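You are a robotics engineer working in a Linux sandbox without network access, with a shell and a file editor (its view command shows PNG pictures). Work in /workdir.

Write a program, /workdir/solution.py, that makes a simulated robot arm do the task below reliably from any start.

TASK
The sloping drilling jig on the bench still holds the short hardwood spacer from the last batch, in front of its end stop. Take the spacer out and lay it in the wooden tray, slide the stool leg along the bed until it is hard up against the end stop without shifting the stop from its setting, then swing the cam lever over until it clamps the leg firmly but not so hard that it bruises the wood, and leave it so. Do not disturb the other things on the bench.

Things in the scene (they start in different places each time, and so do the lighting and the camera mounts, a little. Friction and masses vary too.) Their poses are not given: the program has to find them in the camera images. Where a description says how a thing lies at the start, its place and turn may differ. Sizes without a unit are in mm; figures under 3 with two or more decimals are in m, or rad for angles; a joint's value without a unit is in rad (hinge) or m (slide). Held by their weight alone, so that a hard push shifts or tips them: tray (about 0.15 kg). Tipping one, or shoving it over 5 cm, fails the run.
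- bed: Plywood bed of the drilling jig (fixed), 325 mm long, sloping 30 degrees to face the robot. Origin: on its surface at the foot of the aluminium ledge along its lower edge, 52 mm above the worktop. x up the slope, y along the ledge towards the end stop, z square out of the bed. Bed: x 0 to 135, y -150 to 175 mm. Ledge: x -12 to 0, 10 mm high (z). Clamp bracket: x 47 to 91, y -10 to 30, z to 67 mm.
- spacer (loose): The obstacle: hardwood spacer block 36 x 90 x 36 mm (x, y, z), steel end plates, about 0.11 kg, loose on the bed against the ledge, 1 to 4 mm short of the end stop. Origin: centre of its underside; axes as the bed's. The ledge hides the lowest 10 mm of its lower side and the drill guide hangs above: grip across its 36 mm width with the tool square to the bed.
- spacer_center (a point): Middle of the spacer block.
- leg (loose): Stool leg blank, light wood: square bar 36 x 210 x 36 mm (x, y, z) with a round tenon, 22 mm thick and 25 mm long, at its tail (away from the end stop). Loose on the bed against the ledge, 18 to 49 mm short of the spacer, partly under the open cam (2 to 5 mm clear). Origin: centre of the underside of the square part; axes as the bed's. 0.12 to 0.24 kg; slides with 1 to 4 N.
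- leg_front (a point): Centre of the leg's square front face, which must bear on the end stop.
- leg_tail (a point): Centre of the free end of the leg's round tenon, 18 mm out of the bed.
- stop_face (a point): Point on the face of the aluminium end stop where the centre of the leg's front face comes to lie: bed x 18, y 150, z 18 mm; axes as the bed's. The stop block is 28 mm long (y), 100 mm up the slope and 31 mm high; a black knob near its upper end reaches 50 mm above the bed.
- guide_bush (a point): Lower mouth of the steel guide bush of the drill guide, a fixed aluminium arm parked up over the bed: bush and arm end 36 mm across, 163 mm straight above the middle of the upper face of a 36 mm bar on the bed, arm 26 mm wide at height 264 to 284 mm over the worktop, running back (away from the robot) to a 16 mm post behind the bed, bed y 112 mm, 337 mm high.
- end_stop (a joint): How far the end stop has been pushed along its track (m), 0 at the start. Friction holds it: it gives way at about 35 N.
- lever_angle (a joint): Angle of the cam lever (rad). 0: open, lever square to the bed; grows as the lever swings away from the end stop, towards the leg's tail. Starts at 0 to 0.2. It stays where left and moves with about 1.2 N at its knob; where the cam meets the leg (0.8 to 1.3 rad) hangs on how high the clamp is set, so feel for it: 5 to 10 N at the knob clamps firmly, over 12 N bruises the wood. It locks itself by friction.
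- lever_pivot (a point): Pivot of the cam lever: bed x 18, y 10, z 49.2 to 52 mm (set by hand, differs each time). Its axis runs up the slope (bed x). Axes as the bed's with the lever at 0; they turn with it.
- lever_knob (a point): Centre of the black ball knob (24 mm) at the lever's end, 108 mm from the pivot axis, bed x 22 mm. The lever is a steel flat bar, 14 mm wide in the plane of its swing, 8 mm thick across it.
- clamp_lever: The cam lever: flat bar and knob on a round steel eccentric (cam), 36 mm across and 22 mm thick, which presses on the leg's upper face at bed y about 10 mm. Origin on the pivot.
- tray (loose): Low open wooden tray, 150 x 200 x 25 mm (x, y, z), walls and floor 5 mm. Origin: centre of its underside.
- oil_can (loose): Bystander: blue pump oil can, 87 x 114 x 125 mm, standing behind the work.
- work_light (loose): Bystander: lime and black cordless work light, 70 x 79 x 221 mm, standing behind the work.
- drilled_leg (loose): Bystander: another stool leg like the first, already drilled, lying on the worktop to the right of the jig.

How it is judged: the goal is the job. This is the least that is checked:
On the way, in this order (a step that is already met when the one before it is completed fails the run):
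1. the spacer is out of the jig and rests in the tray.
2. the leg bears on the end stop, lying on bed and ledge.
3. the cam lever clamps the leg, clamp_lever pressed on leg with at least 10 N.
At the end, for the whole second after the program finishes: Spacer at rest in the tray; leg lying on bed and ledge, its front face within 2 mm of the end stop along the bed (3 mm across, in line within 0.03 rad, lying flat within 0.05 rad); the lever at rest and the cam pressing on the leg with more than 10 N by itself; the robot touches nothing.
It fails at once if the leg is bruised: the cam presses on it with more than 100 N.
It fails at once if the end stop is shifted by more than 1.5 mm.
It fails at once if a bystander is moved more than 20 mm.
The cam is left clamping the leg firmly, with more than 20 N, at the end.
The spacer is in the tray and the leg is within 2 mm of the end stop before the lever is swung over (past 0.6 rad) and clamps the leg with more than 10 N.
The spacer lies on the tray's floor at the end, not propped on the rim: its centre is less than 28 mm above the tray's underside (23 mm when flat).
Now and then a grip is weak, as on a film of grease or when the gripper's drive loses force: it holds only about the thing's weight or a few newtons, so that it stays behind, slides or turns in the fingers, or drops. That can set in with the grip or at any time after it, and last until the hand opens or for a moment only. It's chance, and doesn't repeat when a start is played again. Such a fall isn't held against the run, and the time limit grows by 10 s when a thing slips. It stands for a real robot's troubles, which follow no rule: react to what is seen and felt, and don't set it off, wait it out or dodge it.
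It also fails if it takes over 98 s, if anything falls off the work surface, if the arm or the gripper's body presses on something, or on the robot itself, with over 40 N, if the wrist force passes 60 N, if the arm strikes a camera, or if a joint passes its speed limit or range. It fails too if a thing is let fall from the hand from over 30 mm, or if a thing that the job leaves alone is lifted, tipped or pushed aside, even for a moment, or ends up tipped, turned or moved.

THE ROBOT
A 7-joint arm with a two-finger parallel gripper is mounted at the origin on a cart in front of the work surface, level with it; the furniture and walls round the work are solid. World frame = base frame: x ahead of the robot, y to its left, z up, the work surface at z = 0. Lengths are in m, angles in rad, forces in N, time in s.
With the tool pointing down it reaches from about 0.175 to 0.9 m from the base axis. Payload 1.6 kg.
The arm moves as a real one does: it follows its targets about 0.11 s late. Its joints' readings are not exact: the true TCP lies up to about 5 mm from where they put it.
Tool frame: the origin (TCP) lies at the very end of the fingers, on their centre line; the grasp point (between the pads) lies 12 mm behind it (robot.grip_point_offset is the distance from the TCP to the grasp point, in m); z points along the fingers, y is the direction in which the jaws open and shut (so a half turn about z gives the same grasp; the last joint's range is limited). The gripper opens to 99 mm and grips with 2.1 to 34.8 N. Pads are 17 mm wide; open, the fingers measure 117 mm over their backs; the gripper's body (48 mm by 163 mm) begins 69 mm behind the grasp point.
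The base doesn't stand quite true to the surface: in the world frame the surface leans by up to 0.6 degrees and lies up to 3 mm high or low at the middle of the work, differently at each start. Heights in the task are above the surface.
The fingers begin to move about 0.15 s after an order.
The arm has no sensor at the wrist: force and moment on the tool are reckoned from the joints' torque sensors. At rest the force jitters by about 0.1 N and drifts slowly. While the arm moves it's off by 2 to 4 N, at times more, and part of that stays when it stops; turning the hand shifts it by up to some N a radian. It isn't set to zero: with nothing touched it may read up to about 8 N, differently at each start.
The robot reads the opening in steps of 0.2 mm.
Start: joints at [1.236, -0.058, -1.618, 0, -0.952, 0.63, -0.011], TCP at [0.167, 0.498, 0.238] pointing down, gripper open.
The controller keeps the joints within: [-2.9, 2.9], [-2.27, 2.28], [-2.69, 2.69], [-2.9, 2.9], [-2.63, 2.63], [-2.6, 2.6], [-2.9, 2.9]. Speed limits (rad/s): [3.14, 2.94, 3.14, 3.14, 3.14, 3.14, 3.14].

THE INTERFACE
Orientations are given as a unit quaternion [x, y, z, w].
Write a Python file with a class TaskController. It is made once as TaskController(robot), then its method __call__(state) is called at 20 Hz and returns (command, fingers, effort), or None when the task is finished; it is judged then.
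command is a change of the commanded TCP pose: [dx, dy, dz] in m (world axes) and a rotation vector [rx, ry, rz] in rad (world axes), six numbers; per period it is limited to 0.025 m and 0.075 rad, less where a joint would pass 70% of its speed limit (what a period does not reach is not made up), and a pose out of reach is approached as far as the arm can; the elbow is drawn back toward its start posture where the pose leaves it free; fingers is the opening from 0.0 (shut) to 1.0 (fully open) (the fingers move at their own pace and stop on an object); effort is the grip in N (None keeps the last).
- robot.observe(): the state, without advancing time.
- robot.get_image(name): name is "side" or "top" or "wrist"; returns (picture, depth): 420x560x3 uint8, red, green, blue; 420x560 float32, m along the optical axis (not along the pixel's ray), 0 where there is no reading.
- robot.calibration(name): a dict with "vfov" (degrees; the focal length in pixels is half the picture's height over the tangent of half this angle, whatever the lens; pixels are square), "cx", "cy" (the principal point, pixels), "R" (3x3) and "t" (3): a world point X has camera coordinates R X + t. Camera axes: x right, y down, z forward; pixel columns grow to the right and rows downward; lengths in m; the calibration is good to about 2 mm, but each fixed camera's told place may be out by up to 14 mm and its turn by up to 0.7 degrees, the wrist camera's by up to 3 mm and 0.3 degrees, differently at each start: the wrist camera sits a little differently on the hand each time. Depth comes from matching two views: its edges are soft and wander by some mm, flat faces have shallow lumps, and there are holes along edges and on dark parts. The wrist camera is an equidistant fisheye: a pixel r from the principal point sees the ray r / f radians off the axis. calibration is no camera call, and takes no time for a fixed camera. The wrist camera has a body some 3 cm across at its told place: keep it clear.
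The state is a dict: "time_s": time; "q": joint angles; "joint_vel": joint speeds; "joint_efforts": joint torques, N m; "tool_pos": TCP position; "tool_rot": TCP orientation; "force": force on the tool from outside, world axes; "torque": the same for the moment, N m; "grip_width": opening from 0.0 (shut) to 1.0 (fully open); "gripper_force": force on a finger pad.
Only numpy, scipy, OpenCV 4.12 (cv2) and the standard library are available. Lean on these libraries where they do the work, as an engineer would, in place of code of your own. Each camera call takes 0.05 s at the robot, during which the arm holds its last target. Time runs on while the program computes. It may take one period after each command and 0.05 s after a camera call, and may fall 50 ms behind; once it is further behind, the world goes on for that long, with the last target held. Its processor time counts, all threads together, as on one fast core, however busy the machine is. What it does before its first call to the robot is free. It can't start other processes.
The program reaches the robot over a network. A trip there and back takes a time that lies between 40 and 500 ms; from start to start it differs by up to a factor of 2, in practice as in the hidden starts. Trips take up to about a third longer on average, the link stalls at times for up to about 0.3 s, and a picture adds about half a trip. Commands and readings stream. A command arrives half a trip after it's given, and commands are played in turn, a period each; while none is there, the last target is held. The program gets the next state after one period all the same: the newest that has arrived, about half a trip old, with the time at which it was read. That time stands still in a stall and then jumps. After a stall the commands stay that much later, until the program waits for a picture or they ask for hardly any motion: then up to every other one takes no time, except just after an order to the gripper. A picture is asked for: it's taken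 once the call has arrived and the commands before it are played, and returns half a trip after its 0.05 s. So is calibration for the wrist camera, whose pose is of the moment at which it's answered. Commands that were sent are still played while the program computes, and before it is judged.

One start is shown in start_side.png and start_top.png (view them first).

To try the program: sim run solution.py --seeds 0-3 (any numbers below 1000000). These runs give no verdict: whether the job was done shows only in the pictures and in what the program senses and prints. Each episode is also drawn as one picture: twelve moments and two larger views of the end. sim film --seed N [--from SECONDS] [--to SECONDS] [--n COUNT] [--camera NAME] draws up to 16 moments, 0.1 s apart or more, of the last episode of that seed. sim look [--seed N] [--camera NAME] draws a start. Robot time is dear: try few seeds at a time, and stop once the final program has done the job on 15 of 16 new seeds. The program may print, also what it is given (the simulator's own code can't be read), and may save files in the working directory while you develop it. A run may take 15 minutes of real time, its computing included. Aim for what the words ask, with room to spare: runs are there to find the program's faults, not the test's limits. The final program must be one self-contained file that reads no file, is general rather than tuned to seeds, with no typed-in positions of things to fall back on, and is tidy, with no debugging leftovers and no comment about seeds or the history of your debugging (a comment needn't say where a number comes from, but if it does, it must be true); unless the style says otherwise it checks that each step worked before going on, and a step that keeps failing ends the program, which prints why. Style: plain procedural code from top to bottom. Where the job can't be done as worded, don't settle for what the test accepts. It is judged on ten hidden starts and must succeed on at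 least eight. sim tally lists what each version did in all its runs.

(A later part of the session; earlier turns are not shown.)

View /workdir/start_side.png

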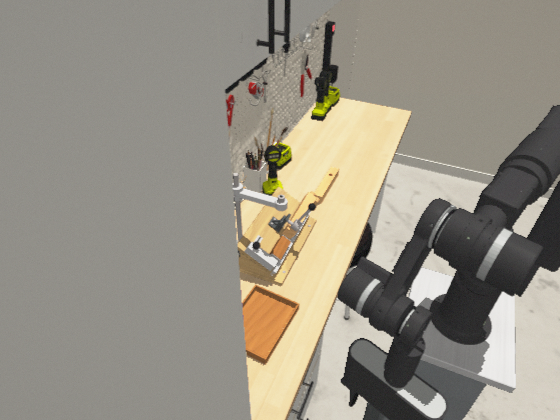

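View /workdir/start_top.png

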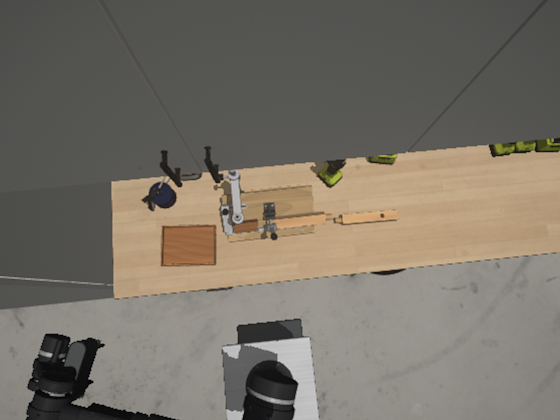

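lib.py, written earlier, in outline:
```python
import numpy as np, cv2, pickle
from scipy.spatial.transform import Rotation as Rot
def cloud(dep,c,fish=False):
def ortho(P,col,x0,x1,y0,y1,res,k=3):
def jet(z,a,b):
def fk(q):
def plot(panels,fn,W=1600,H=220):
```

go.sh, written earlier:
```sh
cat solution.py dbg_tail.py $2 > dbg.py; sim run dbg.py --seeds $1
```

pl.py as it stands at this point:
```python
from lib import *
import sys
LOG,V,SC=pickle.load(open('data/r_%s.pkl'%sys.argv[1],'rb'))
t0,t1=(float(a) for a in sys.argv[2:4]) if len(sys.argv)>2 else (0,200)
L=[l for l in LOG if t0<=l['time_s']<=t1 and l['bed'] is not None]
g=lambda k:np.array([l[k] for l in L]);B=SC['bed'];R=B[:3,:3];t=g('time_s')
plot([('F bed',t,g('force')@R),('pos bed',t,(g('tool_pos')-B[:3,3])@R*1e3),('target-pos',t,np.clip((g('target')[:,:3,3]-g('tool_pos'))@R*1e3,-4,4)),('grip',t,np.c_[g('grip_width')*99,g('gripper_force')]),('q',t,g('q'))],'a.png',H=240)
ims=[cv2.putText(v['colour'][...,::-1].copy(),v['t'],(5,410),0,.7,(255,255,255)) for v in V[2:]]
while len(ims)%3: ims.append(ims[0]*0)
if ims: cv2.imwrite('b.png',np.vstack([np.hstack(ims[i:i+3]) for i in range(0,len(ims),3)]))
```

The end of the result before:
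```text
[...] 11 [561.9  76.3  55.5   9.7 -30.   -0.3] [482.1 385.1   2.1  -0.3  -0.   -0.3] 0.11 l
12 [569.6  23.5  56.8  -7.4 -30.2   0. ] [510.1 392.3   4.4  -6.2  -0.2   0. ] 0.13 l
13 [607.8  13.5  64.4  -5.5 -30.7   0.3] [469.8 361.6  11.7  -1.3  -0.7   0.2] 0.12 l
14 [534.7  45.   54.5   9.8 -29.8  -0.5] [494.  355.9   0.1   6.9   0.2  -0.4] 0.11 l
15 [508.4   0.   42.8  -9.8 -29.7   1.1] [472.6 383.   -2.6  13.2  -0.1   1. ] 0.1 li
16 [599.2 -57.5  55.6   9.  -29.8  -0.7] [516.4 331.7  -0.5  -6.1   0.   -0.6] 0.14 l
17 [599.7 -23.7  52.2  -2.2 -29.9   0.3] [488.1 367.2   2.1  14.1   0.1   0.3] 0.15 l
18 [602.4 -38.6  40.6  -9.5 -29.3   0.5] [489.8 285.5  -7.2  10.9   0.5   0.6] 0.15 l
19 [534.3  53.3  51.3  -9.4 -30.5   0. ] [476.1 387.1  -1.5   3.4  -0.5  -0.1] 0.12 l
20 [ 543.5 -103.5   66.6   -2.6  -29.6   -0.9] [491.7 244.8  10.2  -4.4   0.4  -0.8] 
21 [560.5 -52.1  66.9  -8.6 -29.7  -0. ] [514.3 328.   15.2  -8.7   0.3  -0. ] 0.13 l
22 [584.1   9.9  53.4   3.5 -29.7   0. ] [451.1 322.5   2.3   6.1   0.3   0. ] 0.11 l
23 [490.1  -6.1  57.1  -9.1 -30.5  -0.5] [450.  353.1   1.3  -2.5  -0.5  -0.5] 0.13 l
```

```bash
cd /workdir; sh go.sh 11,14,20,23 | grep -v -E "align|camera_shift|over_tray|plan_grip"; cat > t7.py <<'E'
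from lib import *
import re
ims=[]
for k in re.findall(r'key (\d+)',open('last.txt').read()):
    LOG,V,SC=pickle.load(open('data/r_%s.pkl'%k,'rb'))
    if len(V)>8: ims.append(np.vstack([V[-3]['colour'][30:320,170:330,::-1],V[-2]['colour'][130:300,160:320,::-1]]))
cv2.imwrite('c.png',cv2.resize(np.hstack(ims),None,fx=2.7,fy=2.7,interpolation=cv2.INTER_CUBIC))
E
python3 t7.py
```

View /workdir/c.png

```bash
cd /workdir; sed -n '70,135p;290,700p' solution.py; awk 'length>118' solution.py
```

```text
seed 11: ran (66.32 s, 0.98 s of it while the program computed)
  peaks (forces smoothed over 0.04 s; joint_speed as a share of its limit): {'wrist_N': 11.89, 'joint_speed': 0.45}
  printed:
    key 72280
    5.5 find_spacer [ 17.4 103.   17.8  -0.3  -0.3  -0.3]
    5.5 detour [0. 0. 0.] room 0.018
    9.7 detour [-0.0493 -0.0089  0.0123] room 0.018
    11.9 find_spacer [ 0.6  4.3 92.8 -0.6 -0.3 -0.2]
    21.0 find_spacer [ 1.1 -6.1 23.9  0.6 -0.4  0.1]
    21.0 detour [-0.0246 -0.0044  0.0061] room 0.024
    25.6 find_leg [ 0.0169 -0.175 ]
    37.9 find_leg [ 0.0174 -0.0628]
    40.4 find_knob [ 0.1647  0.0235 -0.0078  0.1579]
    62.3 find_knob [ 1.3027  0.0241 -0.0946  0.0793]
    64.9 find_knob [ 1.2883  0.0241 -0.0936  0.0807]
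    the lever is at 1.29 rad, set with 7.3 N at the knob
    done: spacer in the tray, leg on the end stop and clamped
seed 14: stopped at 13.37 s: the arm or the gripper's body pressed on something with over 40 N (arm wrist1 on jig_c7) (13.37 s, 0.7 s of it while the program computed)
  peaks (forces smoothed over 0.04 s; joint_speed as a share of its limit): {'wrist_N': 2.56, 'joint_speed': 0.46}
  printed:
    key 54069
    5.5 find_spacer [ 16.8 104.   17.7  -0.3  -0.2   0. ]
    5.5 detour [0. 0. 0.] room 0.018
    9.7 detour [-0.074  -0.0123  0.0188] room 0.018
    12.1 find_spacer [-0.1  3.8 92.5 -0.6  0.4 -0.5]
seed 20: ran (63.71 s, 0.97 s of it while the program computed)
  peaks (forces smoothed over 0.04 s; joint_speed as a share of its limit): {'wrist_N': 11.63, 'joint_speed': 0.56}
  printed:
    key 86381
    6.0 find_spacer [ 17.4 104.5  17.9   0.2   0.4   0. ]
    6.0 detour [0. 0. 0.] room 0.020
    10.1 detour [-0.025   0.0011  0.0062] room 0.020
    12.2 find_spacer [ 1.1  4.  93.3 -0.9 -0.4 -0.6]
    20.8 find_spacer [-0.9 -6.2 24.3  0.8  0.3  0.1]
    25.4 find_leg [ 0.0177 -0.1743]
    37.4 find_leg [ 0.0181 -0.0623]
    39.9 find_knob [0.0481 0.0238 0.0049 0.1574]
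    59.8 find_knob [ 1.1663  0.0234 -0.0907  0.0937]
    62.3 find_knob [ 1.1513  0.0238 -0.0898  0.0951]
    the lever is at 1.15 rad, set with 7.4 N at the knob
    done: spacer in the tray, leg on the end stop and clamped
seed 23: ran (62.68 s, 0.88 s of it while the program computed)
  peaks (forces smoothed over 0.04 s; joint_speed as a share of its limit): {'wrist_N': 12.53, 'joint_speed': 0.47}
  printed:
    key 106092
    5.4 find_spacer [ 17.3 104.8  18.   -0.   -0.1  -0.1]
    5.4 detour [0. 0. 0.] room 0.020
    9.8 detour [-0.0248  0.0034  0.0062] room 0.020
    12.1 find_spacer [ 0.4  3.1 93.  -0.8  0.1 -0.4]
    20.6 find_spacer [ 0.4 -4.7 25.3  0.8 -0.5  0.2]
    25.6 find_leg [ 0.0171 -0.1794]
    37.2 find_leg [ 0.0173 -0.0625]
    39.7 find_knob [ 0.1077  0.0232 -0.0014  0.1565]
    58.7 find_knob [ 1.0809  0.0228 -0.0859  0.1018]
    61.2 find_knob [ 1.0689  0.0227 -0.0848  0.1026]
    the lever is at 1.07 rad, set with 7.4 N at the knob
    done: spacer in the tray, leg on the end stop and clamped
seed 11 drawn, picture: /workdir/pics/film_42_11.png
seed 14 drawn, picture: /workdir/pics/film_42_14.png
seed 20 drawn, picture: /workdir/pics/film_42_20.png
seed 23 drawn, picture: /workdir/pics/film_42_23.png
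4 run
11 72280 pick 5 | lay_ 10 | sear 3 | seat 11 | swin 7 | pad 0.43->3.53 q3 -2.37 q7 -2.09..1.82
14 54069 pick 4 | lay_ 4 q3 -2.37 q7 -2.19..-0.01
20 86381 pick 3 | lay_ 13 | sear 3 | seat 11 | swin 8 | pad 0.44->3.40 q3 -2.42 q7 -2.19..1.99
23 106092 pick 4 | lay_ 14 | sear 3 | seat 14 | swin 9 | pad 0.38->3.47 q3 -2.49 q7 -1.60..2.38
```

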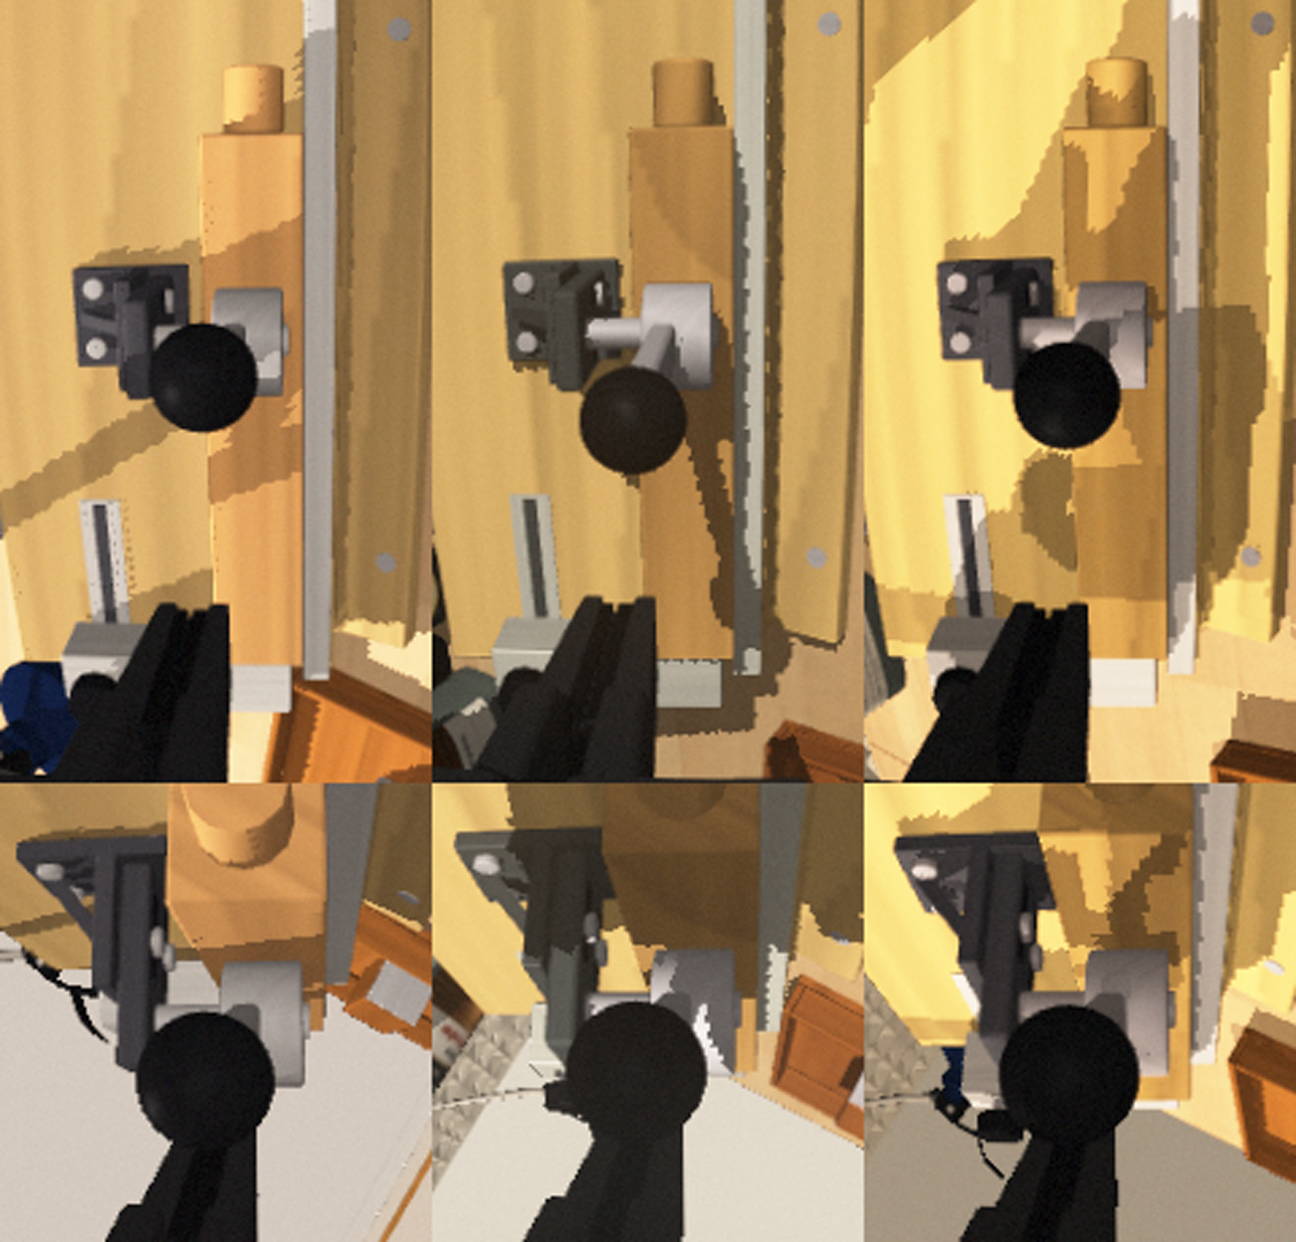

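```text
    """Points spread over the faces of a solid."""
    grids = [itertools.product(*(np.linspace(a, b, 2 + int((b - a) / spacing)) for a, b in box))
             for box in solid]
    points = np.array(list(itertools.chain(*grids)))
    return points[box_distance(solid, points) > -1e-6]


# ---------------------------------------------------------------- the jig and the hand

PERIOD = 0.05
UP = np.array([0.0, 0.0, 1.0])
SLOPE = np.radians(30)
BAR = 0.036                    # width and height of spacer and leg
SPACER_LENGTH = 0.090
TENON_LENGTH = 0.025
SEATED_SHOULDER = -0.060       # bed y of the leg's shoulder when its front is on the end stop
PIVOT = mm(22, 10, 50.6)       # centre of the knob's arc
LEVER_RADIUS = 0.108
KNOB_RADIUS = 0.012
TRAY_SIZE = mm(150, 200)
TRAY_FLOOR = 0.005

# The bench frame is level, on the worktop below the bed's origin.
BENCH_IN_BED = turn(y=SLOPE) @ pose(mm(0, 0, -52))

# In the bed frame:
BED = boxes((-12, 135, -150, 175, -60, 0), (-12, 0, -150, 175, -60, 10), (3, 103, 150, 178, -20, 31))
LEG_TRACK = boxes((0, 36, -227, 40, -20, 36))
LOADED_BED = np.vstack([BED, LEG_TRACK, boxes((0, 36, 57.5, 147.5, -20, 36))])      # with the spacer
CLAMP = boxes((47, 91, -10, 30, 0, 67), (7, 47, -10, 28, 36, 77), (10, 34, -24, 22, 77, 172))
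STOP_KNOB = boxes((72, 100, 151, 177, 31, 50))
# In the bench frame:
GUIDE = boxes((-21, 170, 94, 130, 255, 290), (135, 170, 94, 160, 0, 337))
JIG_FOOT = boxes((-37, 130, -150, 175, 0, 14))

# About the spacer's centre:
SPACER_SKIN = box_skin(boxes((-18, 18, -45, 45, -18, 18)))

# In the tool frame:
MAX_OPENING = 0.099
FINGER_HALF_WIDTH = 0.009
BODY_HALF_THICKNESS = 0.024
PICK_OPENING = 0.060
KNOB_OVERLAP = 0.010           # how far the fingertips reach past the knob's centre
RUN_UP = 0.08                  # angle behind the knob at which the fingers are set down
LEVER_LAG = 0.2                # how much less than the lever the hand that pushes it is tilted
PICK_LEAN = 0.28               # about the jaws' axis; takes the body between drill guide and lever
FINGER_SKIN = box_skin(boxes((-9, 9, 30, 37, -70, 0), (-9, 9, -37, -30, -70, 0)))
HAND_SKIN = box_skin(boxes((-24, 24, -82, 82, -170, -75),       # body
                           (-20, 20, -20, 20, -265, -170),      # neck
                           (-40, 40, -40, 40, -330, -265),      # wrist joint
                           (-87, -57, -36, -6, -165, -135)))    # camera

# Tool pointing down with the camera on the far side: the middle of the last joint's range.
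TOOL_DOWN = turn(y=np.pi)
# Tool square to the bed, jaws up and down the slope, camera towards the end stop or the tail.
CAMERA_TO_STOP = TOOL_DOWN @ turn(z=-np.pi / 2)
CAMERA_TO_TAIL = TOOL_DOWN @ turn(z=np.pi / 2)

GRIP_FORCE = 30.0
BUMP_FORCE = 15.0              # change of force that ends a move meant to touch nothing
TOUCH_FORCE = 4.0              # of the spacer on the tray's floor
SEAT_FORCE = 9.0               # on the end stop, over the leg's sliding friction
CLAMP_FORCE = 7.3              # at the knob
LEVER_DRAG = 1.2               # at the knob, while the cam is clear of the leg

    return points


def lower_edge(values):
    """Where an even spread of values begins."""
    cut = np.percentile(values, 2) + 0.012
    return 2 * np.median(values[values < cut]) - cut


def align_on_stop(view, bed):
    """The bed's pose from a rough one and a close view, placed along the ledge by where the end stop is seen."""
    bed = level_on_worktop(view, bed)
    for gates in ((0.04, 0.015), (0.005,)):
        bed = fit_bed(view, bed, LOADED_BED, gates)
        y = face_points(view, bed, (42, 66, 100, 225, 28, 34), "end stop")[:, 1]
        bed = bed @ pose([0, np.median(y) - BED[2, 1].mean(), 0])
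    return bed


def align_on_bed_end(view, bed):
    """The bed's pose refitted to a view of the leg, placed along the ledge by where the bed is seen to end."""
    bed = fit_bed(view, bed, np.vstack([BED, LEG_TRACK]), (0.012, 0.005))
    y = face_points(view, bed, (55, 120, -180, -90, -3, 3), "bed's end")[:, 1]
    return bed @ pose([0, lower_edge(y) - BED[0, 1, 0], 0])


def find_leg(view, bed):
    """Bed x of the middle of the leg's tail end, and bed y of its shoulder."""
    x, y, _ = face_points(view, bed, (-10, 50, -230, -15, 33, 39), "leg").T
    shoulder = lower_edge(y)
    return np.mean(np.percentile(x[y < shoulder + 0.025], [5, 95])), shoulder


def knob_centre(angle):
    return PIVOT + LEVER_RADIUS * np.array([0, -np.sin(angle), np.cos(angle)])


def find_knob(view, bed):
    """The lever's angle, and its knob's centre in the bed frame."""
    points = to_local(bed, view.points[view.smooth & (view.colour.max(-1) < 110)])
    x, y, z = (points - PIVOT).T
    points = points[(abs(x) < 0.02) & (abs(np.hypot(y, z) - LEVER_RADIUS) < 0.018) & (z > 0) & (y < 0.025)]

    def off_ball(centre):
        return np.linalg.norm(points - centre, axis=1) - KNOB_RADIUS

    guess = max(map(knob_centre, np.arange(-0.1, 1.7, 0.02)), key=lambda c: (abs(off_ball(c)) < 0.003).sum())
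    on_ball = abs(off_ball(guess)) < 0.006
    if on_ball.sum() < 40:
        raise StepFailed("the lever's knob is not seen")
    centre = least_squares(lambda c: off_ball(c)[on_ball], guess, loss="cauchy", f_scale=0.0007, x_scale=0.01).x
    return np.arctan2(PIVOT[1] - centre[1], centre[2] - PIVOT[2]), centre


# ---------------------------------------------------------------- moving

def tool_pose(arm):
    return pose(arm.state["tool_pos"], Rotation.from_quat(arm.state["tool_rot"]).as_matrix())


def opening(arm):
    return arm.state["grip_width"] * MAX_OPENING


def step(arm, target):
    """Command a tool pose for one period."""
    rotation = Rotation.from_matrix(target[:3, :3] @ arm.target[:3, :3].T).as_rotvec()
    command = np.r_[target[:3, 3] - arm.target[:3, 3], rotation]
    arm.target = target
    before = arm.state["time_s"]
    yield command, arm.opening / MAX_OPENING, GRIP_FORCE
    arm.stale = 0 if arm.state["time_s"] > before else arm.stale + 1


def careful_step(arm, target):
    """A step that goes no further while the link is stalled."""
    yield from step(arm, target)
    while arm.stale > 1:
        yield from step(arm, target)


def hold(arm, seconds):
    """Keep the target; returns the mean force meanwhile."""
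    forces = []
    for _ in range(round(seconds / PERIOD)):
        yield from step(arm, arm.target)
        forces.append(arm.state["force"])
    return np.mean(forces, axis=0)


def settle(arm):
    """Keep the target until fresh readings show the arm at rest."""
    yield from hold(arm, 0.2)
    for _ in range(30):
        before = arm.state
        yield from hold(arm, PERIOD)
        elapsed = arm.state["time_s"] - before["time_s"]
        if np.linalg.norm(arm.state["tool_pos"] - before["tool_pos"]) < 0.004 * elapsed:
            return


def pose_numbers(frame):
    """Position, tilt from vertical and spin. Blending these never takes the last joint the long way round."""
    tilt = shortest_turn(-UP, frame[:3, 2])
    spin = (tilt.as_matrix() @ TOOL_DOWN[:3, :3]).T @ frame[:3, 0]
    return np.r_[frame[:3, 3], tilt.as_rotvec(), np.arctan2(spin[1], spin[0])]


def path(start, goal, shares, bulge):
    """Poses on the way from start to goal, which bows out by the vector bulge at its middle."""
    first, last = pose_numbers(start), pose_numbers(goal)
    for share in shares:
        numbers = first + share * (last - first)
        position = numbers[:3] + 4 * share * (1 - share) * bulge
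        yield pose(position) @ turn(*numbers[3:6]) @ TOOL_DOWN @ turn(z=numbers[6])


def clearance(scene, tool, skin):
    """How near a part of the hand comes to the jig, the worktop or the clutter, up to 30 mm."""
    points = to_world(tool, skin)
    on_bench = to_local(scene.bed @ BENCH_IN_BED, points)
    return min(box_distance(np.vstack([BED, LEG_TRACK, CLAMP, STOP_KNOB]), to_local(scene.bed, points)).min(),
               box_distance(np.vstack([GUIDE, JIG_FOOT]), on_bench).min(), on_bench[:, 2].min(),
               scene.clutter.query(points, distance_upper_bound=0.04)[0].min() - 0.01, 0.03)


def detour(scene, start, goal, skin):
    """The least bulge towards the robot that leaves room along a path, or else the one that leaves most."""
    skin = np.vstack([HAND_SKIN, skin])[::2]
    tried = []
    for size in (0, 0.025, 0.05, 0.075, 0.1):
        bulge = (scene.bed @ BENCH_IN_BED)[:3, :3] @ [-size, 0, size / 4]
        rooms = [clearance(scene, tool, skin) for tool in path(start, goal, np.linspace(0, 1, 11), bulge)]
        if min(rooms) > min(0.017, rooms[0], rooms[-1]) - 0.002:
            return bulge
        tried.append((min(rooms), bulge))
    return max(tried, key=lambda option: option[0])[1]


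def glide(arm, goal, speed=0.2, bulge=0.0, stop=lambda: False):
    """Move to a pose at a mean speed, easing in and out. False if stop() ended it early."""
    change = pose_numbers(goal) - pose_numbers(arm.target)
    length = np.hypot(np.linalg.norm(change[:3]), 2 * np.linalg.norm(bulge))
    tilt, spin = np.linalg.norm(change[3:6]), change[6]
    seconds = max(length / speed, 2.5 * np.sqrt(length), tilt / 0.6, np.hypot(tilt, spin) / 0.85, PERIOD)
    times = np.linspace(0, 1, int(np.ceil(seconds / PERIOD)) + 1)[1:]
    for target in path(arm.target, goal, times ** 2 * (3 - 2 * times), bulge):
        yield from step(arm, target)
        if stop():
            return False
    return True


def move(arm, goal, speed=0.2, bulge=0.0):
    """A glide that is meant to meet nothing firm."""
    before = arm.state["force"]

    def bumped():
        return np.linalg.norm(arm.state["force"] - before) > BUMP_FORCE

    if not (yield from glide(arm, goal, speed, bulge, bumped)):
        yield from glide(arm, tool_pose(arm))
        raise StepFailed("the hand ran into something")


def travel(arm, scene, goal):
    """Move the empty hand round the front of the jig."""
    yield from move(arm, goal, bulge=detour(scene, arm.target, goal, FINGER_SKIN))


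def feel(arm, direction, distance, speed, force):
    """Creep along a direction until something pushes back by this much more force. False if nothing does."""
    yield from settle(arm)
    baseline = yield from hold(arm, 0.2)
    felt = 0
    for _ in range(int(distance / (speed * PERIOD))):
        yield from careful_step(arm, shifted(arm.target, direction * speed * PERIOD))
        felt = felt + 1 if (baseline - arm.state["force"]) @ direction > force else 0
        if felt >= 2:
            return True
    return False


def set_fingers(arm, width):
    """Order an opening and wait until the fingers have stopped."""
    arm.opening = width
    yield from hold(arm, 0.45)
    for _ in range(12):
        before = arm.state
        yield from hold(arm, 0.15)
        still = arm.state["time_s"] > before["time_s"] and abs(arm.state["grip_width"] - before["grip_width"]) < 0.003
        if still and (abs(opening(arm) - width) < 0.003 or (width == 0 and abs(opening(arm) - BAR) < 0.008)):
            return
    if width > 0:
        raise StepFailed("the hand does not open")


def holds_spacer(arm):
    return arm.opening == 0 and opening(arm) > BAR / 2


def look(arm):
    """Come to rest, take a wrist picture and bring the target in line with where the arm got to."""
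    yield from hold(arm, 0.45)
    view = take_picture(arm, "wrist")
    arm.state = arm.robot.observe()
    arm.target = tool_pose(arm)
    x, y, z = np.moveaxis(to_local(arm.target, view.points), -1, 0)
    on_fingers = (abs(x) < 0.016) & (abs(abs(y) - opening(arm) / 2 - 0.006) < 0.007) & (z < 0.004)
    view.on_hand = on_fingers | (z < -0.06)
    return view


def look_for(arm, find, bed, tries=3):
    """Look, again if need be, until find(view, bed) succeeds. Returns its result and the view."""
    for left in reversed(range(tries)):
        view = yield from look(arm)
        try:
            return find(view, bed), view
        except StepFailed:
            if not left:
                raise


# ---------------------------------------------------------------- step 0: find the things

def spacer_lookout(bed, y=0.105):
    """A tool pose in front of the drill guide from which the camera sees bed and bench about bed y."""
    return bed @ pose([-0.07, y, 0.12]) @ turn(y=0.25) @ turn(x=0.3) @ CAMERA_TO_STOP


def survey(arm):
    """Find jig and tray from above, then the jig from close by. Returns the scene and the close view."""
    top = take_picture(arm, "top")
    arm.camera_shift = measure_camera_shift(arm)
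    rough_bed = find_bed(top)
    rough_tray = find_tray(top, rough_bed @ BENCH_IN_BED)

    arm.opening = PICK_OPENING
    yield from move(arm, spacer_lookout(rough_bed))
    bed, view = yield from look_for(arm, align_on_stop, rough_bed)
    yield from move(arm, spacer_lookout(bed))
    bed, view = yield from look_for(arm, align_on_stop, bed)

    # The top camera's error is the same for the jig as for the things round it.
    correction = bed @ np.linalg.inv(rough_bed)
    points = to_world(correction, top.points[top.smooth])
    _, y, z = to_local(bed @ BENCH_IN_BED, points).T
    beyond_stop = (points[:, 0] > 0.35) & (y > 0.2) & (y < 0.8) & (z > 0.06) & (z < 0.5)
    return SimpleNamespace(bed=bed, tray=correction @ rough_tray, clutter=cKDTree(points[beyond_stop])), view


# ---------------------------------------------------------------- step 1: spacer into the tray

def plan_grip(scene, spacer):
    """The tool pose across the spacer's width that has the most room, leaning no more than pays."""
    best, best_score = None, -np.inf
    for pitch, along, lean, side in itertools.product((0, 0.25, -0.25), (0, 0.015, -0.015),
                                                      (PICK_LEAN, 0.15, 0.45, 0, -0.2, -0.4), (-1, 1)):
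        penalty = 0.06 * abs(pitch) + 0.4 * abs(along) + 0.015 * abs(lean - PICK_LEAN)
        tool = spacer @ pose([0, along, 0]) @ TOOL_DOWN @ turn(z=side * np.pi / 2) @ turn(x=pitch) @ turn(y=-lean)
        if 0.015 - penalty <= best_score or not -2.2 < pose_numbers(tool)[6] < 1.2:
            continue
        room = min(3 * clearance(scene, tool, FINGER_SKIN), clearance(scene, tool, HAND_SKIN), 0.015)
        if room > 0.003 and room - penalty > best_score:
            best, best_score = tool, room - penalty
    if best is None:
        raise StepFailed("there is no room to grip the spacer where it lies")
    return best


def clear_of_guide(scene, tool):
    """The tool pose drawn towards the robot until the hand can pass along the front of the drill guide."""
    bench = scene.bed @ BENCH_IN_BED
    x, _, z = to_local(bench, to_world(tool, HAND_SKIN)).T
    overlap = x[abs(z - GUIDE[0, 2].mean()) < 0.03].max(initial=-1) - GUIDE[0, 0, 0] + 0.015
    past_guide = to_local(bench, tool[:3, 3])[1] > 0.27
    return tool if past_guide else shifted(tool, -bench[:3, 0] * max(overlap, 0))


def pick_spacer(arm, scene, grip):
    """Grip the spacer and draw it out into the open; the hand comes out even if the spacer stays behind."""
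    above = grip @ pose([0, 0, -max(0.035, 0.085 - grip[2, 3])])
    outside = clear_of_guide(scene, above)
    arm.opening = PICK_OPENING
    yield from travel(arm, scene, outside)
    yield from move(arm, above, 0.08)
    yield from move(arm, grip, 0.04)
    for _ in range(3):
        yield from set_fingers(arm, 0)
        if abs(opening(arm) - BAR) < 0.008 and arm.state["gripper_force"] > GRIP_FORCE / 3:
            break
        print("the grip on the spacer feels wrong: letting go")
        yield from set_fingers(arm, PICK_OPENING)
    yield from glide(arm, above, 0.06)
    yield from move(arm, outside, 0.1)


def over_tray(scene, in_hand):
    """The tool pose that lays the spacer, held at this pose in the tool frame, flat in the tray."""
    lying = scene.tray @ pose([0, 0, TRAY_FLOOR + BAR / 2])
    tools = [lying @ turn(z=angle) @ np.linalg.inv(in_hand) for angle in np.arange(8) * np.pi / 4]
    spin = pose_numbers(scene.tray @ CAMERA_TO_STOP)[6]
    return max((tool for tool in tools if -2.5 < pose_numbers(tool)[6] < 1.2),
               key=lambda tool: clearance(scene, tool, HAND_SKIN) - 0.005 * abs(pose_numbers(tool)[6] - spin))


def lay_in_tray(arm, scene, in_hand):
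    """Carry the spacer to the tray, lower it until it touches and let go. Ends early if it is lost."""
    def lost():
        return not holds_spacer(arm)

    hover = shifted(over_tray(scene, in_hand), 0.07 * UP)
    bulge = detour(scene, arm.target, hover, to_world(in_hand, SPACER_SKIN))
    if not (yield from glide(arm, hover, bulge=bulge, stop=lost)):
        return
    seen = find_spacer((yield from look(arm)), scene.bed, least_length=0.04)
    if lost():
        return
    # The height from which to feel allows for further sliding, or for hanging askew if it was not seen.
    in_hand, height = (in_hand, 0.045) if seen is None else (np.linalg.inv(arm.target) @ seen, 0.018)
    lying = over_tray(scene, in_hand)
    yield from move(arm, shifted(lying, 0.06 * UP))
    if not (yield from glide(arm, shifted(lying, height * UP), 0.07, stop=lost)):
        return
    yield from feel(arm, -UP, height + 0.01, 0.005, TOUCH_FORCE)
    yield from glide(arm, shifted(arm.target, 0.001 * UP))
    if not lost():
        yield from set_fingers(arm, PICK_OPENING)


def search_spacer(arm, scene):
    """Look for the spacer below the empty hand, then all along the way it was carried."""
    yield from glide(arm, arm.target @ pose([0, 0, -max(0.13 - arm.target[2, 3], 0.02)]), 0.15)
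    yield from set_fingers(arm, MAX_OPENING)
    tray_y = to_local(scene.bed, scene.tray[:3, 3])[1]
    for lookout in [arm.target] + [spacer_lookout(scene.bed, y) for y in (0.18, 0.09, tray_y - 0.03)]:
        yield from travel(arm, scene, lookout)
        spacer = find_spacer((yield from look(arm)), scene.bed)
        if spacer is not None:
            return spacer
    raise StepFailed("the spacer is nowhere to be seen")


def lies_in_tray(scene, spacer):
    points = to_local(scene.tray, to_world(spacer, SPACER_SKIN))
    return (abs(points[:, :2]) < TRAY_SIZE / 2 + 0.005).all() and points[:, 2].max() < TRAY_FLOOR + BAR + 0.01


def remove_spacer(arm, scene, view):
    spacer = find_spacer(view, scene.bed)
    if spacer is None:
        spacer = yield from search_spacer(arm, scene)
    for _ in range(4):
        grip = plan_grip(scene, spacer)
        yield from pick_spacer(arm, scene, grip)
        if holds_spacer(arm):
            yield from lay_in_tray(arm, scene, np.linalg.inv(grip) @ spacer)
        spacer = yield from search_spacer(arm, scene)
        if lies_in_tray(scene, spacer):
            return
        print("the spacer is not lying in the tray: fetching it again")
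    raise StepFailed("the spacer could not be laid in the tray")


# ---------------------------------------------------------------- step 2: leg up to the end stop

def look_at_leg(arm, scene, tool):
    """Find the leg from a tool pose in the bed frame, after refitting the bed for this posture of the arm."""
    yield from move(arm, scene.bed @ tool)
    scene.bed, view = yield from look_for(arm, align_on_bed_end, scene.bed)
    return find_leg(view, scene.bed)


def seat_leg(arm, scene):
    """Push the tenon with the side of the shut fingers until the end stop is felt."""
    # A far jig is close to the things behind it, and leaves the elbow room to lean the hand away from them.
    attitude = turn(y=-np.interp(scene.bed[0, 3], [0.52, 0.57], [0, 0.2])) @ CAMERA_TO_TAIL

    def pushing(x, shoulder):
        return scene.bed @ pose([x, shoulder - TENON_LENGTH - FINGER_HALF_WIDTH, 0.010]) @ attitude

    arm.opening = 0
    yield from travel(arm, scene, scene.bed @ pose(mm(-70, 80, 170)) @ TOOL_DOWN)
    x, shoulder = yield from look_at_leg(arm, scene, pose(mm(-20, -170, 100)) @ CAMERA_TO_TAIL)
    for _ in range(3):
        along, out = scene.bed[:3, 1], scene.bed[:3, 2]
        behind = pushing(x + 0.002, shoulder - 0.012)
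        yield from move(arm, shifted(behind, 0.045 * out))
        yield from move(arm, behind, 0.07)
        yield from move(arm, pushing(BAR / 2 + 0.001, max(SEATED_SHOULDER - 0.008, shoulder - 0.004)), 0.05)
        felt = yield from feel(arm, along, 0.022, 0.003, SEAT_FORCE)
        yield from glide(arm, shifted(arm.target, -0.012 * along), 0.02)
        yield from settle(arm)
        yield from move(arm, shifted(arm.target, 0.04 * out))
        x, shoulder = yield from look_at_leg(arm, scene, pose(mm(0, -70, 130)) @ turn(x=0.15) @ CAMERA_TO_TAIL)
        if felt and abs(shoulder - SEATED_SHOULDER) < 0.005 and abs(x - BAR / 2) < 0.004:
            return
        print("the leg is not up to the end stop: pushing again")
    raise StepFailed("the leg could not be slid up to the end stop")


# ---------------------------------------------------------------- step 3: clamp the leg

def beside_knob(pivot, angle):
    """The tool pose in which the side of the shut fingers lies on the knob when the lever is at this angle."""
    knob = pivot @ turn(x=angle) @ pose([0, 0, LEVER_RADIUS]) @ turn(x=-LEVER_LAG)
    return knob @ pose([0, KNOB_RADIUS + FINGER_HALF_WIDTH, -KNOB_OVERLAP]) @ CAMERA_TO_TAIL


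def swing_lever(arm, pivot, resting):
            origin = [np.percentile(points[:, 0], 1) - GUIDE[0, 0, 0], np.median(points[:, 1]) - GUIDE[0, 1].mean(), 0]
```

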